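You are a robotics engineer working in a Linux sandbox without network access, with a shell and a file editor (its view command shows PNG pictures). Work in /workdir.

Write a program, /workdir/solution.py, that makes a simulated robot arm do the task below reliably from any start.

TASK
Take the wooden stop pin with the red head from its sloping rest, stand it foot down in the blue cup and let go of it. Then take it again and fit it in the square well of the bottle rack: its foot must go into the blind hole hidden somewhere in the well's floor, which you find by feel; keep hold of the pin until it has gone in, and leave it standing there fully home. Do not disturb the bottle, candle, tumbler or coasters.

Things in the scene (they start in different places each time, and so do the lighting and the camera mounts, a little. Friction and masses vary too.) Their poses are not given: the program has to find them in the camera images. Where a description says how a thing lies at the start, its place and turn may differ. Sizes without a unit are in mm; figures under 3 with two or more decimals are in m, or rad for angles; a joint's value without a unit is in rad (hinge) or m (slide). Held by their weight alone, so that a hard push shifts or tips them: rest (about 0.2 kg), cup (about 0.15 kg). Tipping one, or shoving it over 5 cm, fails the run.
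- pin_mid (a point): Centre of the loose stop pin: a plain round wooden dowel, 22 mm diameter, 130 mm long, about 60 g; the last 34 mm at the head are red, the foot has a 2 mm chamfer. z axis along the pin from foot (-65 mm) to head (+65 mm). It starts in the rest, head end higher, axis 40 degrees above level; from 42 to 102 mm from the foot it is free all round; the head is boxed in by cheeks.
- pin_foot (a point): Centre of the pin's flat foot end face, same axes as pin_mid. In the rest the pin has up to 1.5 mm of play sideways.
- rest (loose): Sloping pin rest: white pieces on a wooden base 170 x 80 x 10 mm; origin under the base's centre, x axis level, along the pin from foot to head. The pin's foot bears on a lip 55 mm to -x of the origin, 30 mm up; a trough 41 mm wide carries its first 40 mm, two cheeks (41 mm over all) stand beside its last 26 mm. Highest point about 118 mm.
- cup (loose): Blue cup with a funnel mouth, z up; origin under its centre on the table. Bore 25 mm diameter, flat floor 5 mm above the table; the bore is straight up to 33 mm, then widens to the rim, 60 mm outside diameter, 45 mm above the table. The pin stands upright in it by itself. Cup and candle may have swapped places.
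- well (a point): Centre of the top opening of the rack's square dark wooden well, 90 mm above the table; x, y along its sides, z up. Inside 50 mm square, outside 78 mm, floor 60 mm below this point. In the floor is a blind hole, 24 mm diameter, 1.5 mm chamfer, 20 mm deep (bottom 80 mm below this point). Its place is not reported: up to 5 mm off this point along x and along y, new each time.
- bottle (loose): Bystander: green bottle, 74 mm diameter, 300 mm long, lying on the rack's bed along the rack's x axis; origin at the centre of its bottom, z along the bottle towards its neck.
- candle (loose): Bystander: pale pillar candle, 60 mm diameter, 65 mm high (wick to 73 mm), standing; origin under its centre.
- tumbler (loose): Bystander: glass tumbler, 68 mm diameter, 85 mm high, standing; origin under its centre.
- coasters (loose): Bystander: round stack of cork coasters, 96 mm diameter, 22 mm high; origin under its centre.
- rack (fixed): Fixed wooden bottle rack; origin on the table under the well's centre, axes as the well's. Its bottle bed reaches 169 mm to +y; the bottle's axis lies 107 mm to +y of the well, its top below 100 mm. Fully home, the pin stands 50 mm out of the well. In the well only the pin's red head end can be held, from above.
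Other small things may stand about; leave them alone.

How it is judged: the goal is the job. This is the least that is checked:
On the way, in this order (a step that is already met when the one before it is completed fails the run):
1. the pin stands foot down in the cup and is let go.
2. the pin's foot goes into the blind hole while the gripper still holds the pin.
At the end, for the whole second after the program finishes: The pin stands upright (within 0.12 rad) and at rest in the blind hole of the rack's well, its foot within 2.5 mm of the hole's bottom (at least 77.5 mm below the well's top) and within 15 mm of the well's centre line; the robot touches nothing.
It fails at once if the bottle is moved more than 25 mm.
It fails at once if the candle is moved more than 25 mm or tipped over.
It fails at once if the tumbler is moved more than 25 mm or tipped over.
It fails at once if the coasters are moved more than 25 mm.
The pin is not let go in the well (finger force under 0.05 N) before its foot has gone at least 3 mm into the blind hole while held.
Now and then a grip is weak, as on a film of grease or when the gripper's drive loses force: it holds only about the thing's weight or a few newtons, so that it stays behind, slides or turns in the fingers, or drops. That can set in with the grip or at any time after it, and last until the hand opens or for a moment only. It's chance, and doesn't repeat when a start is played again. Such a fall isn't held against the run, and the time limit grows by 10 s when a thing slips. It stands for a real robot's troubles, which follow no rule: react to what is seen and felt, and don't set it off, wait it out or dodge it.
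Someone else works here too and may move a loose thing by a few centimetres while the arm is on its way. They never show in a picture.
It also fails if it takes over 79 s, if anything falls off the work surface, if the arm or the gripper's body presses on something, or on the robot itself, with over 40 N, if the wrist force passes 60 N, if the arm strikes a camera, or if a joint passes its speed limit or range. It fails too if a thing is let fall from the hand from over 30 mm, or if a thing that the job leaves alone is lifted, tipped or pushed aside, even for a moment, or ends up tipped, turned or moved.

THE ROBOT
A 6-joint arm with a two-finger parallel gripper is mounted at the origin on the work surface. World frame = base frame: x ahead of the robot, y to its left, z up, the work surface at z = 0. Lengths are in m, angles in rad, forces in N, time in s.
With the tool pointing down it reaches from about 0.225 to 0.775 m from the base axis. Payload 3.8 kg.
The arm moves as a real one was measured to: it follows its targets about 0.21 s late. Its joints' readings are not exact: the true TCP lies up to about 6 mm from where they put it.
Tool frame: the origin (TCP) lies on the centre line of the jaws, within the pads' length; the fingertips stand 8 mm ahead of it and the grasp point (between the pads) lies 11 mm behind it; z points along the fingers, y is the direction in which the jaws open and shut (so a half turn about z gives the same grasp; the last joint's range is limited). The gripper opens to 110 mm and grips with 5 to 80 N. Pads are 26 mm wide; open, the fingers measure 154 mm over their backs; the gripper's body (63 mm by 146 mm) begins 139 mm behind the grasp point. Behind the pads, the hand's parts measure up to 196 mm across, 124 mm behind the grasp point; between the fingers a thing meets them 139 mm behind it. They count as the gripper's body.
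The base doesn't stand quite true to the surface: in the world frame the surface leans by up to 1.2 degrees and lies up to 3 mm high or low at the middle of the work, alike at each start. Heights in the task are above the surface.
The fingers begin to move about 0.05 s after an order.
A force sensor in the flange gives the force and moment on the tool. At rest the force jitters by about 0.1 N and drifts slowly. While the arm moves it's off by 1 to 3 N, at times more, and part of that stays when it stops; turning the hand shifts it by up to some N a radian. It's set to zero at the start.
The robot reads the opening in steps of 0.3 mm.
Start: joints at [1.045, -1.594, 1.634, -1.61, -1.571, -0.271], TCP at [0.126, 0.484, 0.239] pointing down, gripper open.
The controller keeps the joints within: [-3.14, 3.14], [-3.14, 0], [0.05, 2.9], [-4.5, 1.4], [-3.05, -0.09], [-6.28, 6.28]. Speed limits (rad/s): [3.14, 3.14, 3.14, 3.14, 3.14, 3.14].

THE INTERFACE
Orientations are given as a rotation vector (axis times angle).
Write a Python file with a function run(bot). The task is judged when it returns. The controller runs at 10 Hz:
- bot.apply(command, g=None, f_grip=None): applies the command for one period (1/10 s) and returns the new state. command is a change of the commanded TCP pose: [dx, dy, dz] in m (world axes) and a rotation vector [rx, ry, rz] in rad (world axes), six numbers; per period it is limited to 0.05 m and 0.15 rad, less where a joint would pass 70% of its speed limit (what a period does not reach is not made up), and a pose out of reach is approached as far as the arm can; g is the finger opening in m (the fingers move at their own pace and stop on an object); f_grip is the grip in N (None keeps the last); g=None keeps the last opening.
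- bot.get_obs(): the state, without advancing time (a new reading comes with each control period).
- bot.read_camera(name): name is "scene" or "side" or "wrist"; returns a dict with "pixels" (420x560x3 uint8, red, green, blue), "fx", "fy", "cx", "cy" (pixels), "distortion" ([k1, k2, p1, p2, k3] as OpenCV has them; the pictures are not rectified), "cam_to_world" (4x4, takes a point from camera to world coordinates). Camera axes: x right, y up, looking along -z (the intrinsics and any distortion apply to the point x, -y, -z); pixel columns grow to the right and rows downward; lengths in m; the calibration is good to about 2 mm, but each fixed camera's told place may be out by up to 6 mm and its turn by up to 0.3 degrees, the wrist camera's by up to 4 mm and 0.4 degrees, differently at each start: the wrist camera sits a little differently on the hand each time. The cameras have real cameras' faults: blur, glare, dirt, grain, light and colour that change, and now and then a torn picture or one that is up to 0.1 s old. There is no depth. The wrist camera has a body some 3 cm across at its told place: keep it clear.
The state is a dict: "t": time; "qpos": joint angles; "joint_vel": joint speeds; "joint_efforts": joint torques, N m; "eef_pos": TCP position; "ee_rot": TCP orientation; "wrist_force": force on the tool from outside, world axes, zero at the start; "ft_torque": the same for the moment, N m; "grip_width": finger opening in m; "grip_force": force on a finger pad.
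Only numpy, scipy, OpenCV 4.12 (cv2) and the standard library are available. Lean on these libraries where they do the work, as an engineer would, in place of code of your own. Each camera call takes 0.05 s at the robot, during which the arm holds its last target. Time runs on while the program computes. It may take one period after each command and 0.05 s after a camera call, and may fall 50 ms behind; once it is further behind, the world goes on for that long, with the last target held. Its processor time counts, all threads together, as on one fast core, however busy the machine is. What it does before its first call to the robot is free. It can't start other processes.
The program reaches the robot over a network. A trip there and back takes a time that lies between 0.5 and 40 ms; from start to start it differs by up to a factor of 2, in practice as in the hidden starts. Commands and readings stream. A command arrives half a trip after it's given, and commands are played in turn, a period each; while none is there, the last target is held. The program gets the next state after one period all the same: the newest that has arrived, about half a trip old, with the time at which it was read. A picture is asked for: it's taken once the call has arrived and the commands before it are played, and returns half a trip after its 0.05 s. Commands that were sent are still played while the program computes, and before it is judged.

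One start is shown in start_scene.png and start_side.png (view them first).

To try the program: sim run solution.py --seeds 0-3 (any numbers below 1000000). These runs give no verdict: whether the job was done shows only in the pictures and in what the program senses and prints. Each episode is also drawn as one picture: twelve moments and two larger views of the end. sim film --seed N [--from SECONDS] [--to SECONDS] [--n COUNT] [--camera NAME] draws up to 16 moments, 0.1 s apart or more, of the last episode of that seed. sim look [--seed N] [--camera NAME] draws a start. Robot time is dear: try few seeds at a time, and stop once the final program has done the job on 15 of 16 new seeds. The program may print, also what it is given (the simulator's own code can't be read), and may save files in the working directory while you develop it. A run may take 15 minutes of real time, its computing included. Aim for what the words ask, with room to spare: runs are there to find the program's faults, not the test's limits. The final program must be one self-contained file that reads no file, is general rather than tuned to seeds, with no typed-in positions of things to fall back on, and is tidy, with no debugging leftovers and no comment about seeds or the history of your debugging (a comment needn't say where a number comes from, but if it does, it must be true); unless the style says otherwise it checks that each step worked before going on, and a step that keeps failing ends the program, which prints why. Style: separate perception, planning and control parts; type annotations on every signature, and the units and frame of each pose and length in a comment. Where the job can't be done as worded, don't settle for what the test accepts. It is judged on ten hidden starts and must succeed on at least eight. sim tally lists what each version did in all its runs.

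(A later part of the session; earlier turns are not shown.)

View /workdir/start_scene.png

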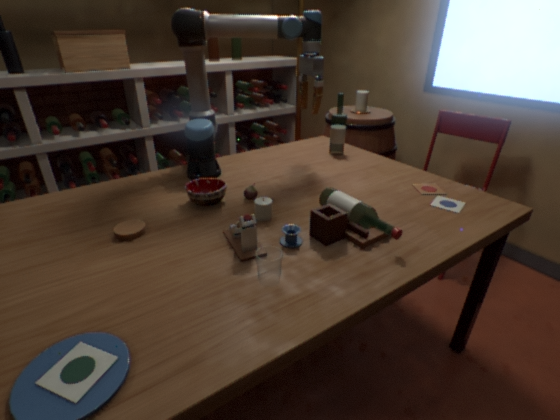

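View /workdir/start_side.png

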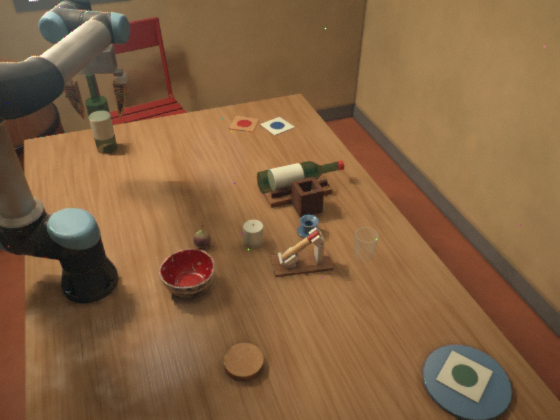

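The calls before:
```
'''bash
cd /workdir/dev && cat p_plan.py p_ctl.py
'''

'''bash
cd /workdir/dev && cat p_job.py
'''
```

```text

# ======================================================================================
# 3. PLANNING
# ======================================================================================

Block = tuple[Array, Array, Array]      # a pose, and the low and high corner (m) of a box in it

PERIOD = 0.1                    # s
TURN_SPEED = 1.1                # rad/s, of the hand
JOINT_SPEED = 1.5               # rad/s
TRAVEL_HEIGHT = 0.140           # m, world frame: nothing in the work area is taller than 0.125
SIDE_HOLD = 0.072               # m from the foot: the middle of what the pads can reach in the rest
HEAD_HOLD = 0.115               # m from the foot: the pads lie on the red head only
CUP_IN_SIGHT = (0.11, 0.08)     # m ahead and left of the carried pin: clear of the fingers in the wrist view
WELL_IN_SIGHT = (0.074, 0.0)    # m ahead and left of the carried pin: straight below the wrist camera
# m, world frame: where to look for a lost pin, one place after the other, from where it was lost
SEARCH_TOUR = np.array([(0, 0, 0), (-0.1, 0.1, 0), (-0.1, -0.12, 0), (0.12, -0.12, 0), (0.12, 0.15, 0)])
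NARROW = 0.042                  # m, opening for taking or leaving the pin among other things
MAX_LEAN = np.radians(66)       # rad; leaning further at the cup, the hand would come down among the bystanders
CATCH_RADIUS = 3.5 * MM         # m; the chamfers meet up to 4.5 mm off the hole's centre

SHOULDER_HEIGHT, UPPER_ARM, FOREARM = 0.163, 0.425, 0.392       # m, the arm's links
WRIST_ASIDE, WRIST_LINK = 0.134, 0.100                          # m, offsets of the wrist's centre
WRIST_BACK = 0.333                                              # m from the TCP back to the wrist's centre


def hand_pose(grasp_point: Array, heading: float, lean: float = 0.0) -> Array:
    """TCP pose with the grasp point at `grasp_point` (m, world frame) and the jaws level.

    The camera is on the side of `heading` (rad about world z); the fingers point down, turned
    by `lean` (rad) towards that heading.
    """
    turn = pose_of(rotvec=heading * UP) @ pose_of(rotvec=(0, np.pi - lean, 0))
    return shifted(turn, grasp_point + PAD_BACK * turn[:3, 2])


def hand_coordinates(tool: Array) -> Array:
    """The inverse of `hand_pose`: grasp point (m, world frame), heading and lean (rad) in one row."""
    heading = np.arctan2(-tool[0, 1], tool[1, 1])
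    lean = np.arctan2(tool[:2, 2] @ (np.cos(heading), np.sin(heading)), -tool[2, 2])
    return np.r_[carry(tool, (0, 0, -PAD_BACK)), heading, lean]


def arm_posture(tool: Array) -> tuple[Array, Array]:
    """Joint angles (rad, elbow up) for a TCP pose, and the place (m, world) of the forearm's end."""
    fingers = tool[:3, 2]
    wrist = tool[:3, 3] - WRIST_BACK * fingers
    base = np.arctan2(wrist[1], wrist[0]) - np.arcsin(min(1.0, WRIST_ASIDE / norm(wrist[:2])))
    outward, across = np.array([np.cos(base), np.sin(base), 0]), np.array([-np.sin(base), np.cos(base), 0])
    pitch = np.arctan2(fingers @ outward, -fingers[2])
    link = np.cos(pitch) * outward + np.sin(pitch) * UP
    forearm_end = wrist - WRIST_LINK * link - WRIST_ASIDE * across
    out, up = forearm_end @ outward, forearm_end[2] - SHOULDER_HEIGHT
    elbow = np.arccos(np.clip((out ** 2 + up ** 2 - UPPER_ARM ** 2 - FOREARM ** 2) / (2 * UPPER_ARM * FOREARM), -1, 1))
    shoulder = -np.arctan2(up, out) - np.arctan2(FOREARM * np.sin(elbow), UPPER_ARM + FOREARM * np.cos(elbow))
    return np.array([base, shoulder, elbow, -np.pi / 2 - pitch - shoulder - elbow, -angle_between(fingers, across),
                     np.arctan2(link @ tool[:3, 1], -link @ tool[:3, 0])]), forearm_end


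def smooth_path(start: Array, goals: Sequence[Array], speed: float) -> list[Array]:
    """TCP poses, one per period, along straight legs through `goals` at up to `speed` (m/s).

    Headings are not wrapped on the way, so the last joint never winds up.  A moving average
    gives the path gentle starts, corners and stops.
    """
    ends = [hand_coordinates(pose) for pose in [start, *goals]]
    knots = np.vstack([np.linspace(a, b, 2 + int(norm((b - a) * (20, 20, 20, 5, 5)))) for a, b in zip(ends, ends[1:])])
    joints = np.unwrap([arm_posture(hand_pose(knot[:3], knot[3], knot[4]))[0] for knot in knots], axis=0)
    steps = np.diff(knots, axis=0)
    durations = 1e-6 + np.max([np.linalg.norm(steps[:, :3], axis=1) / speed,
                               np.linalg.norm(steps[:, 3:], axis=1) / TURN_SPEED,
                               np.abs(np.diff(joints, axis=0)).max(1) / JOINT_SPEED], axis=0)
    arrivals = np.r_[0, np.cumsum(durations)]
    window = 1 if arrivals[-1] < PERIOD else 4 if speed > 0.2 else 2
    times = np.arange(2 - window, np.ceil(arrivals[-1] / PERIOD) + window) * PERIOD
    rows = np.column_stack([np.convolve(np.interp(times, arrivals, column), np.ones(window) / window, "valid")
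                            for column in knots.T])
    return [hand_pose(row[:3], row[3], row[4]) for row in rows]


def at_height(tool: Array, height: float) -> Array:
    """The TCP pose raised, if need be, to at least `height` (m, world frame)."""
    return shifted(tool, max(0.0, height - tool[2, 3]) * UP)


def upright_lean(held: Array) -> float:
    """The hand's lean (rad) that makes a pin (`held`: its pose in the tool frame) stand upright."""
    return float(np.arctan2(-held[0, 2], -held[2, 2]))


def carrying_pose(held: Array, foot: Array, heading: float, tilt: float = 0.0) -> Array:
    """TCP pose that puts a pin (`held`: its pose in the tool frame) with its foot at `foot` (m, world).

    The pin stands upright, or leans by `tilt` (rad) towards the hand's `heading` (rad).
    """
    tool = hand_pose(np.zeros(3), heading, upright_lean(held) - tilt)
    return shifted(tool, foot - carry(tool, held[:3, 3]))


def hand_points(opening: float) -> Array:
    """Points (m, tool frame) on the outside of the fingers, gripper and wrist at an opening (m)."""
    sections = [(0.013, opening / 2 + 0.002 + 0.3 * back, TIP_AHEAD - back) for back in np.arange(0, 0.13, 0.015)]
    sections += [(0.032, 0.098, -0.135), (0.032, 0.098, -0.165), (0.06, 0.073, -0.24), (0.06, 0.06, -0.33)]
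    return np.array([(sx * x, sy * y, z) for x, y, z in sections for sx in (-1, 1) for sy in (-1, -0.6, 0, 0.6, 1)])


def clearance(tool: Array, opening: float, blocks: Sequence[Block]) -> float:
    """Least distance (m) from blocks of the hand at a TCP pose and an opening (m); negative inside."""
    points = carry(tool, hand_points(opening))
    gaps = []
    for pose, low, high in blocks:
        local = carry(np.linalg.inv(pose), points)
        outside = np.maximum(low - local, local - high)
        gaps.append((np.linalg.norm(np.maximum(outside, 0), axis=1) + np.minimum(outside.max(1), 0)).min())
    return float(min(gaps))


def tall_things(rest: Array, rack: Array) -> list[Block]:
    """Blocks around the rest's two ends, the well, the bottle and its bed, from two poses."""
    return [(pose, np.array(low) * MM, np.array(high) * MM) for pose, low, high in (
        (rest, (15, -21, 0), (60, 21, 120)), (rest, (-70, -21, 0), (-10, 21, 60)),
        (rack, (-39, -39, 0), (39, 39, 90)), (rack, (-160, 65, 0), (180, 150, 100)),
        (rack, (-100, 39, 0), (100, 169, 25)))]


def strain(tool: Array) -> float:
    """0 if the arm holds a TCP pose with ease; about 1 if it is folded, stretched or low over the table."""
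    joints, forearm_end = arm_posture(tool)
    wrist = tool[:3, 3] - WRIST_BACK * tool[:3, 2]
    excesses = ((joints[2] - 2.45) / 0.25, (0.7 - joints[2]) / 0.4, (abs(joints[4] + np.pi / 2) - 1.15) / 0.25,
                (0.28 - norm(wrist[:2])) / 0.06, (0.19 - forearm_end[2]) / 0.04)
    return float(np.maximum(excesses, 0).sum())


def lookout(held: Array, place: Array, heading: float, ahead: float, left: float) -> Array:
    """TCP pose that carries the pin at travel height with `place` (m, world) `ahead` and `left` (m) of it."""
    foot = carry(pose_of(place, heading * UP), (-ahead, -left, TRAVEL_HEIGHT))
    return carrying_pose(held, foot, heading, max(0.0, upright_lean(held) - np.radians(50)))


def vantage(spot: Array, heading: float) -> Array:
    """TCP pose from which the wrist camera overlooks the table around `spot` (m, world frame)."""
    place = carry(pose_of(spot, heading * UP), (-0.074, 0, 0))[:2]
    return hand_pose(np.r_[place * np.clip(norm(place), 0.33, 0.70) / norm(place), 0.24], heading)


def best_heading(held: Array, foot: Array, heading: float, blocks: Sequence[Block]) -> float:
    """Heading (rad), near the given one, from which the hand best stands the pin at `foot` (m, world)."""
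    def cost(candidate: float) -> float:
        tool = carrying_pose(held, foot, candidate)
        crowding = max(0.0, 0.03 - clearance(tool, NARROW, blocks))
        reach = strain(tool) + 0.5 * strain(lookout(held, foot, candidate, *CUP_IN_SIGHT))
        return 3 * reach + 150 * crowding + 0.3 * abs(candidate - heading)

    return float(min(np.arctan2(foot[1], foot[0]) + np.radians(np.arange(-110, 111, 10)), key=cost))


def fits_cup(held: Array) -> bool:
    """Whether a pin held at `held` (tool frame) can be stood in the cup with the hand clear of everything."""
    return upright_lean(held) < MAX_LEAN and hold_of(held) > 0.060


def loose_grasp(pin: Array, blocks: Sequence[Block], clutter: Callable[[Array], float]) -> tuple[Array, bool]:
    """TCP pose from which to take a pin that lies or leans anyhow, and whether it is a tight place.

    `clutter(points)` tells how much (0..1) other than table is seen at points (m, world frame).
    """
    axis = pin[:3, 2]
    slope, bearing = float(np.arcsin(axis[2])), float(np.arctan2(axis[1], axis[0]))
    if slope > np.radians(55):          # nearly upright: along its axis, by the head
        facing = bearing if abs(bearing) < np.pi / 2 else bearing - np.sign(bearing) * np.pi
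        lean = float(np.arctan2(-axis[:2] @ (np.cos(facing), np.sin(facing)), axis[2]))
        return hand_pose(carry(pin, HEAD_HOLD * UP), facing, lean), False
    ground = min(pin[2, 3], carry(pin, PIN_LENGTH * UP)[2]) - PIN_RADIUS * np.cos(slope)     # m, world frame
    beside = np.array([(x, y, -20) for x in (-13, 0, 13) for y in (-38, -26, 26, 38)]) * MM    # tool frame
    options = []
    for hold in SIDE_HOLD + np.arange(-4, 4) * 0.012:
        for back_lean in np.radians([0, 15, 28, 40]):
            tool = hand_pose(carry(pin, hold * UP), bearing, -back_lean)
            sunk = max(0.0, ground + 1.5 * MM - carry(tool, hand_points(NARROW))[:, 2].min())
            tool = shifted(tool, -sunk / np.cos(back_lean) * tool[:3, 2])
            room, mess = clearance(tool, NARROW, blocks), clutter(carry(tool, beside))
            cost = (300 * max(0.0, 0.008 - room) + 4 * mess + 2 * strain(tool) + 0.5 * back_lean
                    + 10 * abs(hold - SIDE_HOLD) + (0 if fits_cup(pinched(pin, tool)) else 1))
            if room > -0.003:
                options.append((cost, tool, room < 0.012 or mess > 0.1))
    if not options:
        raise Setback("there is no room for the fingers beside the pin")
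    return min(options, key=lambda option: option[0])[1:]


def probe_pattern(count: int) -> list[Array]:
    """Places (m, rack frame) to try for the hole, each the likeliest one after the earlier ones missed."""
    cell = 0.5 * MM
    x, y = np.meshgrid(*[np.arange(-32, 33) * cell] * 2)
    belief = cv2.GaussianBlur((np.maximum(np.abs(x), np.abs(y)) <= 5 * MM).astype(float), (0, 0), 2 * MM / cell)
    catch = (np.hypot(x, y) <= CATCH_RADIUS).astype(float)[24:41, 24:41]
    places = []
    for _ in range(count):
        reachable = np.maximum(np.abs(x), np.abs(y)) <= 10 * MM
        best = np.unravel_index((cv2.filter2D(belief, -1, catch) * reachable).argmax(), x.shape)
        places.append(np.array([x[best], y[best], 0.0]))
        belief[np.hypot(x - x[best], y - y[best]) <= CATCH_RADIUS] *= 0.02
    return places


PROBES = probe_pattern(18)


# ======================================================================================
# 4. CONTROL
# ======================================================================================

GRIP = 35.0                     # N
HOLDING = (0.014, 0.026)        # m, openings at which the fingers are on the pin


class Arm:
    """Moves the TCP and the fingers, and keeps track of the commanded pose."""

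    TOUCH = 2.5                 # N, upward force that means contact
    BUMP = 15.0                 # N, force that ends a move in free space
    PRESS_LEAD = 1.0 * MM       # m of target below the TCP in contact; the arm yields about 1 mm per 10 N
    GIVE = 0.11 * MM            # m per N and period that the target follows a sideways force

    def __init__(self, bot: Any) -> None:
        self.bot = bot
        self.state = bot.get_obs()
        self.target = self.pose             # commanded TCP pose
        self.zero = np.zeros(3)             # N, world frame: force reading that means no contact
        self.carrying = False               # True: losing the pin raises a Setback

    @property
    def pose(self) -> Array:
        """Measured TCP pose."""
        return pose_of(self.state["eef_pos"], self.state["ee_rot"])

    @property
    def force(self) -> Array:
        """Contact force on the tool (N, world frame)."""
        return np.asarray(self.state["wrist_force"]) - self.zero

    @property
    def opening(self) -> float:
        """Measured finger opening (m)."""
        return float(self.state["grip_width"])

    def step(self, target: Array | None = None, opening: float | None = None) -> None:
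        """Command a TCP pose and an opening (m) for one period; None keeps the last."""
        target = self.target if target is None else target
        command = np.r_[target[:3, 3] - self.target[:3, 3], turn_between(self.target, target)]
        self.state, self.target = self.bot.apply(command, opening, GRIP), target
        if self.carrying and self.opening < HOLDING[0]:
            self.carrying = False
            raise Setback("the pin slipped out of the fingers")

    def follow(self, goals: Sequence[Array], speed: float = 0.35, opening: float | None = None) -> None:
        """Command a path through TCP poses at up to `speed` (m/s), without waiting for the arm."""
        limit = max(self.BUMP, norm(self.force) + 8)
        for pose in smooth_path(self.target, goals, speed):
            self.step(pose, opening)
            if norm(self.force) > limit:
                self.step(self.pose)
                raise Setback("the hand or the pin bumped into something")

    def settle(self, within: float = 0.5 * MM) -> None:
        """Wait until the TCP is `within` (m) of its target; if it stops short, give that target up."""
        for _ in range(10):
            if norm(self.pose[:3, 3] - self.target[:3, 3]) + 0.25 * norm(turn_between(self.pose, self.target)) < within:
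                return
            self.step()
        self.target = self.pose

    def move(self, goals: Sequence[Array], speed: float = 0.35, opening: float | None = None) -> None:
        """Go through TCP poses in free space at up to `speed` (m/s) and come to rest at the last."""
        for path in (goals, goals[-1:]):
            self.follow(path, speed, opening)
            self.settle()
            if norm(self.pose[:3, 3] - goals[-1][:3, 3]) < 2 * MM:
                return
        raise Setback("the arm did not reach its target")

    def tare(self) -> None:
        """Take the present force reading as no contact."""
        readings = [self.state["wrist_force"]]
        for _ in range(2):
            self.step()
            readings.append(self.state["wrist_force"])
        self.zero = np.mean(readings, 0)

    def fingers(self, opening: float) -> None:
        """Move the fingers to an opening (m), or onto a thing, and wait until they stand still."""
        self.step(None, opening)
        for _ in range(12):
            before = self.opening
            self.step()
            if abs(self.opening - before) < 0.5 * MM:
                return

    def press(self, lowest: float, speed: float) -> bool:
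        """Lower the TCP at `speed` (m/s) towards the height `lowest` (m, world frame).

        In contact it presses lightly and gives way to sideways forces, so that a funnel or a
        chamfer can lead it.  True if it came to bear on something, False if it got down freely.
        """
        bearing: list[float] = []           # m, TCP heights since the contact began
        for _ in range(int((self.pose[2, 3] - lowest) / (speed * PERIOD)) + 60):
            force, height = self.force, self.pose[2, 3]
            goal = max(self.target[2, 3] - speed * PERIOD, lowest)
            if force[2] > self.TOUCH:
                bearing.append(height)
                goal = max(goal, height - self.PRESS_LEAD)
                if len(bearing) > 4 and bearing[-4] - height < 0.25 * MM:
                    return True
            else:
                bearing = []
                if height < lowest + 1 * MM:
                    return False
            push = norm(force[:2])
            aside = force[:2] / max(push, 1e-6) * min(self.GIVE * push, 0.8 * MM) * (push > 1.2 or bool(bearing))
            self.step(shifted(self.target, (*aside, goal - self.target[2, 3])))
        return True
```

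```text

# ======================================================================================
# 5. THE JOB
# ======================================================================================

Step = Callable[[], Any]        # does its part and returns the next step, or None at the end


class Job:
    """The steps of the job.  Each checks its result; after a setback the pin's place decides what is next."""

    TRIES = 4                   # setbacks of one step after which the program gives up
    MAX_STEPS = 24

    def __init__(self, bot: Any) -> None:
        self.arm, self.eyes = Arm(bot), Eyes(bot)
        self.eyes.calibrate_wrist()
        self.rest, self.cup, self.rack = self.eyes.survey()     # poses
        self.pin = self.rest @ PIN_IN_REST      # pose of the pin when it was last seen out of the hand
        self.held = np.eye(4)                   # pose of the pin in the tool frame while it is carried
        self.stood_in_cup = False               # the pin has stood in the cup by itself
        self.gone_in = False                    # its foot has gone into the hole while held
        self.probes = list(PROBES)              # m, rack frame: places still to try for the hole

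    def say(self, text: str) -> None:
        """Print a line with the robot's time."""
        print(f"{self.arm.state['t']:5.1f} s  {text}")

    def run(self) -> None:
        """Do the steps until the pin is home or one of them keeps failing."""
        step: Step | None = self.take_from_rest
        setbacks: Counter[str] = Counter()
        for _ in range(self.MAX_STEPS):
            try:
                step = step()
            except Setback as setback:
                self.say(f"{step.__name__}: {setback}")
                setbacks[step.__name__] += 1
                if setbacks[step.__name__] == self.TRIES:
                    self.say(f"giving up: {step.__name__} failed {self.TRIES} times, last because {setback}")
                    return
                step = self.stand_in_cup if self.arm.carrying else self.find_pin
            if step is None:
                return
        self.say("giving up: the pin keeps getting away")

    # ---- helpers ---------------------------------------------------------------------

    @property
    def heading(self) -> float:
        """The hand's present heading (rad, as in `hand_pose`)."""
        return float(hand_coordinates(self.arm.target)[3])

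    def foot_height(self) -> float:
        """Height (m, world frame) of the carried pin's foot."""
        return float(carry(self.arm.pose, self.held[:3, 3])[2])

    def lower_foot(self, height: float, speed: float) -> bool:
        """`Arm.press` until the carried pin's foot is at `height` (m, world frame)."""
        return self.arm.press(self.arm.pose[2, 3] - self.foot_height() + height, speed)

    def rise(self) -> None:
        """Go straight up, if need be, until the fingers clear everything, and the pin however it is turned."""
        grasp_point = hand_coordinates(self.arm.target)[2]
        below = max(hold_of(self.held), 0.05) if self.arm.carrying else 0.02
        if grasp_point - below < TRAVEL_HEIGHT - 0.02:
            self.arm.follow([shifted(self.arm.target, (TRAVEL_HEIGHT - 0.005 + below - grasp_point) * UP)], 0.18)

    def look_at(self, thing: Thing, guess: Array, views: Sequence[View]) -> Fit:
        """Find a thing at or near its last pose, and make sure that it is really seen."""
        fit = self.eyes.locate(thing, guess, views)
        LOG(self,thing.name,fit)
        if fit.merit < 0.28:
            raise Setback(f"the {thing.name} is not where it was")
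        return fit

    def look_past_pin(self) -> list[View]:
        """Take pictures, check the carried pin in them, and return them with that pin masked out."""
        views = self.eyes.all_views()
        self.check_hand(views)
        return [view.without(pin_solids(), self.arm.pose @ self.held) for view in views]

    def check_hand(self, views: Sequence[View]) -> None:
        """Measure anew how the pin sits in the hand."""
        held = self.eyes.pin_in_hand(self.held, self.arm.pose, views)
        LOG(self,'held',self.held[:3,3],self.held[:3,2],None if held is None else (held[:3,3],held[:3,2]),np.round(self.eyes.last,2))
        if held is None:
            self.arm.carrying = HOLDING[0] < self.arm.opening and self.arm.state["grip_force"] > 0.5 * GRIP
            if not self.arm.carrying:
                raise Setback("the pin is no longer in the hand")
        else:
            self.held = held

    def slid(self) -> float:
        """How far (m) the pin has slid up in the fingers; `held` is corrected if it has."""
        slide = self.eyes.pin_slide(self.held, self.arm.pose)
        LOG(self,'slide',round(slide,4))
        if abs(slide) < 4 * MM:
            return 0.0
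        self.held = self.held @ pose_of(slide * UP)
        return slide

    def close_on_pin(self) -> None:
        """Close the fingers on the pin at `self.pin` and check that it is what they hold."""
        self.arm.fingers(0.0)
        LOG(self,'closed',self.arm.opening,self.arm.state["grip_force"])
        if HOLDING[0] < self.arm.opening and self.arm.state["grip_force"] < 0.8 * GRIP:
            self.say(f"the grip is only {self.arm.state['grip_force']:.0f} N; gripping again")
            self.arm.fingers(0.034)
            self.arm.fingers(0.0)
        if not HOLDING[0] < self.arm.opening < HOLDING[1]:
            raise Setback(f"the fingers closed to {self.arm.opening / MM:.0f} mm, not on the pin")
        self.held, self.arm.carrying = pinched(self.pin, self.arm.pose), True

    def let_go(self) -> None:
        """Take the load off the standing pin, open the fingers and lift them clear of it."""
        self.pin = self.arm.pose @ self.held
        self.arm.step(self.arm.pose)
        self.arm.step()
        self.arm.carrying = False
        self.arm.fingers(NARROW)
        self.arm.follow([at_height(self.arm.target, self.pin[2, 3] + PIN_LENGTH + 0.03)], 0.18)

    def reach_for(self, thing: Thing, pose: Array, plan: Callable[[Array], Array], hover: float) -> Array:
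        """Bring the open fingers to the TCP pose `plan(pose)`, looking at the thing on the way.

        Looks from `hover` (m) above until the thing stays put, and once more before closing.
        Returns the thing's pose.
        """
        for _ in range(4):
            self.arm.move([shifted(plan(pose), hover * UP)], opening=0.08)
            fit = self.look_at(thing, pose, self.eyes.all_views())
            moved, pose = norm((fit.pose - pose)[:2, 3]), fit.pose
            LOG(self,'red',np.round([self.eyes.redness(v, pose @ thing.pin) for v in fit.views],2))
            if moved > 0.015:
                continue
            if max(self.eyes.redness(view, pose @ thing.pin) for view in fit.views) < 0.1:
                raise Setback(f"there is no pin in the {thing.name}")
            self.eyes.align_fixed(fit)
            self.arm.tare()
            self.arm.move([shifted(plan(pose), (hover - 0.015) * UP), plan(pose)], 0.1, 0.06)
            last = self.look_at(thing, pose, self.eyes.all_views())
            if norm((last.pose - pose)[:2, 3]) < 0.006:
                pose = self.eyes.refine(thing, pose, [fit.views[0], *last.views]).pose
                LOG(self,'joint',pose[:3,3])
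                if norm((plan(pose) - self.arm.target)[:3, 3]) > 1.5 * MM:
                    self.arm.move([plan(pose)], 0.1)
                return pose
            pose = last.pose
            self.arm.follow([shifted(self.arm.target, hover * UP)], 0.18)
        raise Setback(f"the {thing.name} does not stay put")

    # ---- steps -----------------------------------------------------------------------

    def take_from_rest(self) -> Step:
        """Grip the pin from above, between the rest's trough and cheeks."""
        def grasp(rest: Array) -> Array:
            return hand_pose(carry(rest @ PIN_IN_REST, SIDE_HOLD * UP), yaw_of(rest))

        self.rest = self.reach_for(REST, self.rest, grasp, 0.08)
        self.pin = self.rest @ PIN_IN_REST
        self.close_on_pin()
        self.say("took the pin from the rest")
        return self.stand_in_cup

    def stand_in_cup(self) -> Step:
        """Turn the carried pin upright, lower it to the cup's floor and let go of it."""
        self.rise()
        blocks = tall_things(self.rest, self.rack)
        for _ in range(3):
            lean = upright_lean(self.held)
            if not fits_cup(self.held):
                return self.lay_in_rest
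            heading = best_heading(self.held, carry(self.cup, CUP_FLOOR * UP), self.heading, blocks)
            self.arm.move([lookout(self.held, self.cup[:3, 3], heading, *CUP_IN_SIGHT)], 0.3)
            fit = self.look_at(CUP, self.cup, self.look_past_pin())
            self.cup = fit.pose
            room = clearance(carrying_pose(self.held, carry(self.cup, CUP_FLOOR * UP), heading), NARROW, blocks)
            if abs(upright_lean(self.held) - lean) < 0.15 and room > 0.012:
                break
        self.eyes.align_fixed(fit)
        self.arm.move([carrying_pose(self.held, carry(self.cup, height * UP), heading)
                       for height in (TRAVEL_HEIGHT, TRAVEL_HEIGHT - 0.01, CUP_RIM + 0.014)], 0.15)
        views = self.look_past_pin()
        cup = self.look_at(CUP, self.cup, views).pose
        if norm((cup - self.cup)[:2, 3]) > 0.008:
            self.cup = cup
            raise Setback("the cup has been moved")
        self.cup = self.eyes.refine(CUP, self.cup, [fit.views[0], *views]).pose
        LOG(self,'joint',self.cup[:3,3])
        self.arm.move([carrying_pose(self.held, carry(self.cup, (CUP_RIM + 0.010) * UP), heading)], 0.1)
        self.arm.tare()
        if not self.lower_foot(self.cup[2, 3] + CUP_FLOOR + 0.009, 0.02):
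            self.lower_foot(self.cup[2, 3] + CUP_FLOOR - 0.009, 0.012)
        LOG(self,'cupfloor',self.foot_height()-self.cup[2,3],(self.arm.pose@self.held-self.cup)[:2,3],self.arm.force)
        self.slid()
        if self.foot_height() > self.cup[2, 3] + (CUP_FLOOR + CUP_BORE_TOP) / 2:
            raise Setback("the pin did not go into the cup's bore")
        self.let_go()
        return self.take_from_cup

    def lay_in_rest(self) -> Step:
        """Put an awkwardly held pin back in its rest, from where it can be taken properly."""
        def over_seat(height: float) -> Array:
            foot = carry(self.rest @ PIN_IN_REST, 0.005 * UP) + height * UP
            return carrying_pose(self.held, foot, yaw_of(self.rest), np.pi / 2 - REST_SLOPE)

        self.arm.move([over_seat(TRAVEL_HEIGHT - 0.025)], 0.3)
        self.rest = self.look_at(EMPTY_REST, self.rest, self.look_past_pin()).pose
        self.arm.move([over_seat(0.09), over_seat(0.028)], 0.12)
        self.arm.tare()
        self.arm.press(over_seat(-0.008)[2, 3], 0.012)
        self.let_go()
        self.say("laid the pin back in the rest")
        return self.take_from_rest

    def take_from_cup(self) -> Step:
        """See that the pin stands in the cup by itself, then grip its head from above."""
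        heading = self.heading

        def grasp(cup: Array) -> Array:
            return hand_pose(carry(cup @ PIN_IN_CUP, HEAD_HOLD * UP), heading)

        self.cup = self.reach_for(CUP_WITH_PIN, self.cup, grasp, 0.06)
        self.stood_in_cup = True
        self.say("the pin stands in the cup")
        self.pin = self.cup @ PIN_IN_CUP
        self.close_on_pin()
        return self.fit_in_well

    def enter_well(self) -> None:
        """Measure the well and the carried pin, and lower the pin to just above the well's floor."""
        self.rise()
        heading = self.heading
        for _ in range(3):
            self.arm.move([lookout(self.held, self.rack[:3, 3], heading, *WELL_IN_SIGHT)], 0.3)
            fit = self.look_at(RACK, self.rack, self.look_past_pin())
            moved, self.rack = norm((fit.pose - self.rack)[:2, 3]), fit.pose
            if moved < 0.020:
                break
        if carry(self.held, PIN_LENGTH * UP)[2] > -0.012 or angle_between(self.held[:3, 2], -UP) > 0.2:
            raise Setback("the pin has slipped in the fingers")
        self.arm.move([self.over_floor(np.zeros(3), height) for height in (TRAVEL_HEIGHT, WELL_TOP + 0.012)], 0.15)
        second = self.eyes.wrist_view().without(pin_solids(), self.arm.pose @ self.held)
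        self.rack = self.eyes.refine(RACK, self.rack, [second, *fit.views]).pose
        LOG(self,'joint',self.rack[:3,3])
        self.arm.tare()
        if self.lower_foot(self.rack[2, 3] + WELL_TOP - 0.006, 0.02):
            raise Setback("the pin came down on the well's rim")
        self.arm.move([self.over_floor(self.probes[0], WELL_FLOOR + 0.010)], 0.08)
        self.arm.tare()

    def over_floor(self, place: Array, height: float) -> Array:
        """TCP pose with the carried pin's foot over `place` (m, rack frame) at `height` (m, rack frame)."""
        return carrying_pose(self.held, carry(self.rack, place + height * UP), self.heading)

    def feel_for_hole(self) -> float:
        """Press the foot on the floor here and there until it sinks in; returns the floor's height (m, world)."""
        floor = self.rack[2, 3] + WELL_FLOOR    # by sight, until it has been felt
        felt: list[float] = []
        for _ in PROBES:
            bears = self.lower_foot(floor - 0.012, 0.01)
            LOG(self,'probe',self.probes[0]*1000,bears,round((self.foot_height()-floor)*1000,2),self.arm.force,carry(np.linalg.inv(self.rack),(self.arm.pose@self.held)[:3,3])*1000)
            if self.slid() > 0.006:
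                raise Setback("the pin slid up in the fingers")
            if not bears:
                return floor
            felt.append(self.foot_height())
            floor = max(felt)
            self.probes = self.probes[1:] + self.probes[:1]
            for goal in (shifted(self.arm.pose, (floor + 2 * MM - felt[-1]) * UP),
                         self.over_floor(self.probes[0], floor + 2 * MM - self.rack[2, 3])):
                self.arm.step(goal)
                self.arm.step()
        raise Setback("the hole was not found")

    def fit_in_well(self) -> Step:
        """Find the hole by feel, push the pin home, and only then let go of it."""
        self.enter_well()
        floor = self.feel_for_hole()
        self.lower_foot(floor - HOLE_DEPTH - 0.008, 0.01)
        self.slid()
        depth = floor - self.foot_height()
        if depth < 0.6 * HOLE_DEPTH:
            raise Setback(f"the pin went only {depth / MM:.0f} mm into the hole")
        self.gone_in = True
        self.say(f"the pin went {depth / MM:.0f} mm into the hole")
        self.let_go()
        return self.check_home

    def check_home(self) -> Step | None:
        """See that the pin stands upright and fully home."""
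        self.arm.move([hand_pose(carry(self.pin, (PIN_LENGTH + 0.05) * UP), self.heading)], 0.2, 0.09)
        top, contrast = self.eyes.head_over_well(self.eyes.refine(RACK, self.rack, self.eyes.all_views()))
        LOG(self,'home',top*1000,contrast)
        if contrast < 0.15 or top[2] > WELL_FLOOR + PIN_LENGTH - 0.4 * HOLE_DEPTH:
            self.gone_in = False
            raise Setback("the pin is not home")
        self.say("done: the pin stands in the hole")
        return None

    def search_table(self) -> Array:
        """Pose of the pin, once the wrist camera has a good view of it lying still."""
        heading = float(np.clip(self.heading, -1.5, 1.5))
        tour = list(self.arm.target[:3, 3] * (1, 1, 0) + SEARCH_TOUR)       # m, world frame
        rated: list[tuple[float, Array]] = []
        for index in range(len(SEARCH_TOUR)):
            self.arm.move([vantage(tour[index], heading)], opening=0.11)
            before = None
            for _ in range(4):
                fit = self.eyes.loose_pin(self.eyes.all_views(), Eyes.WORK_CENTRE, (0.36, 0.55))
                rating, head = self.eyes.pin_rating(fit), carry(fit.pose, HEAD_HOLD * UP)
                LOG(self,'loose',head,fit.pose[:3,2],fit,round(rating,2),self.eyes.redness(fit.views[0], fit.pose))
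                rated.append((rating, fit.pose))
                if rating < Eyes.SURE:
                    break
                if before is not None and norm((head - before)[:2]) < 0.012:
                    return fit.pose
                before = head
            if rating > Eyes.SURE / 2 and min(norm((head - spot)[:2]) for spot in tour[:index + 1]) > 0.06:
                tour.insert(index + 1, head * (1, 1, 0))
        rating, pin = max(rated, key=lambda pair: pair[0])
        if rating < 0.7 * Eyes.SURE:
            raise Setback("the pin is nowhere to be seen")
        return pin

    def find_pin(self) -> Step:
        """Look for the pin after it got away, and choose how to take it again."""
        self.arm.fingers(max(NARROW, self.arm.opening))
        self.rise()
        self.pin = self.search_table()
        head = carry(self.pin, HEAD_HOLD * UP)
        for thing, pose, step in ((REST, self.rest, self.take_from_rest), (CUP_WITH_PIN, self.cup, self.take_from_cup)):
            seat = pose @ thing.pin
            off = head - carry(seat, HEAD_HOLD * UP)
            if norm(off[:2]) < 0.05 and abs(off[2]) < 0.012 and angle_between(self.pin[:3, 2], seat[:3, 2]) < 0.25:
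                return step
        if self.gone_in and norm((head - self.rack[:3, 3])[:2]) < 0.015:
            return self.check_home
        return self.take_loose

    def measure_loose(self) -> list[View]:
        """Measure the loose pin from two places of the wrist camera, whose views are returned."""
        for _ in range(3):
            bearing = float(np.arctan2(self.pin[1, 2], self.pin[0, 2])) if self.pin[2, 2] < 0.8 else self.heading
            above = carry(pose_of(carry(self.pin, SIDE_HOLD * UP), bearing * UP), (-0.04, 0, 0))
            hover = hand_pose(np.r_[above[:2], max(above[2] + 0.11, TRAVEL_HEIGHT + 0.03)], bearing)
            views = []
            for sideways in (0.07, 0.0):        # m; the parallax gives the pin's height
                self.arm.move([shifted(hover, sideways * hover[:3, 1])], opening=0.11)
                views.append(self.eyes.wrist_view())
            views += [self.eyes.view(name, 2) for name in Eyes.FIXED]
            fit = max(self.eyes.refine_pin(self.pin, views),
                      self.eyes.loose_pin(views, carry(self.pin, HEAD_HOLD * UP), (0.06, 0.06)), key=self.eyes.pin_rating)
            LOG(self,'loose2',fit.pose[:3,2],fit,self.eyes.pin_rating(fit))
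            if self.eyes.pin_rating(fit) < Eyes.SURE:
                raise Setback("the pin is not where it seemed to lie")
            moved, self.pin = norm(carry(fit.pose - self.pin, HEAD_HOLD * UP)), fit.pose
            if moved < 0.03:
                self.rack = self.eyes.refine(RACK, self.rack, views).pose
                return views[:2]
        raise Setback("the pin does not lie still")

    def take_loose(self) -> Step:
        """Grip the pin where it has come to lie."""
        views = self.measure_loose()
        cup = (self.cup, np.array([-30, -30, 0]) * MM, np.array([30, 30, 45]) * MM)
        grasp, tight = loose_grasp(self.pin, [*tall_things(self.rest, self.rack), cup], partial(self.eyes.clutter, views))
        LOG(self,'grasp',hand_coordinates(grasp),tight,hold_of(pinched(self.pin,grasp)))
        by_head = angle_between(self.pin[:3, 2], -grasp[:3, 2]) < 0.2
        start = shifted(grasp, -0.045 * grasp[:3, 2] if by_head else 0.014 * UP)
        self.arm.move([at_height(start, self.arm.target[2, 3]), at_height(start, 0.115 * tight)], 0.15, NARROW)
        self.arm.tare()
        if by_head:
            self.arm.move([grasp], 0.04)
        elif tight and self.arm.press(start[2, 3], 0.02):
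            raise Setback("something is in the way of the fingers")
        elif self.arm.press(grasp[2, 3] - 1 * MM, 0.01):        # the fingertips have met the table
            self.arm.move([shifted(self.arm.pose, 1.5 * MM * UP)])
        self.close_on_pin()
        self.say("took the pin from where it lay")
        if by_head:
            self.arm.follow([shifted(self.arm.target, -0.06 * grasp[:3, 2])], 0.1)
        return self.fit_in_well if by_head and self.stood_in_cup else self.stand_in_cup


def run(bot: Any) -> None:
    """Do the job with the robot `bot`."""
    Job(bot).run()
```

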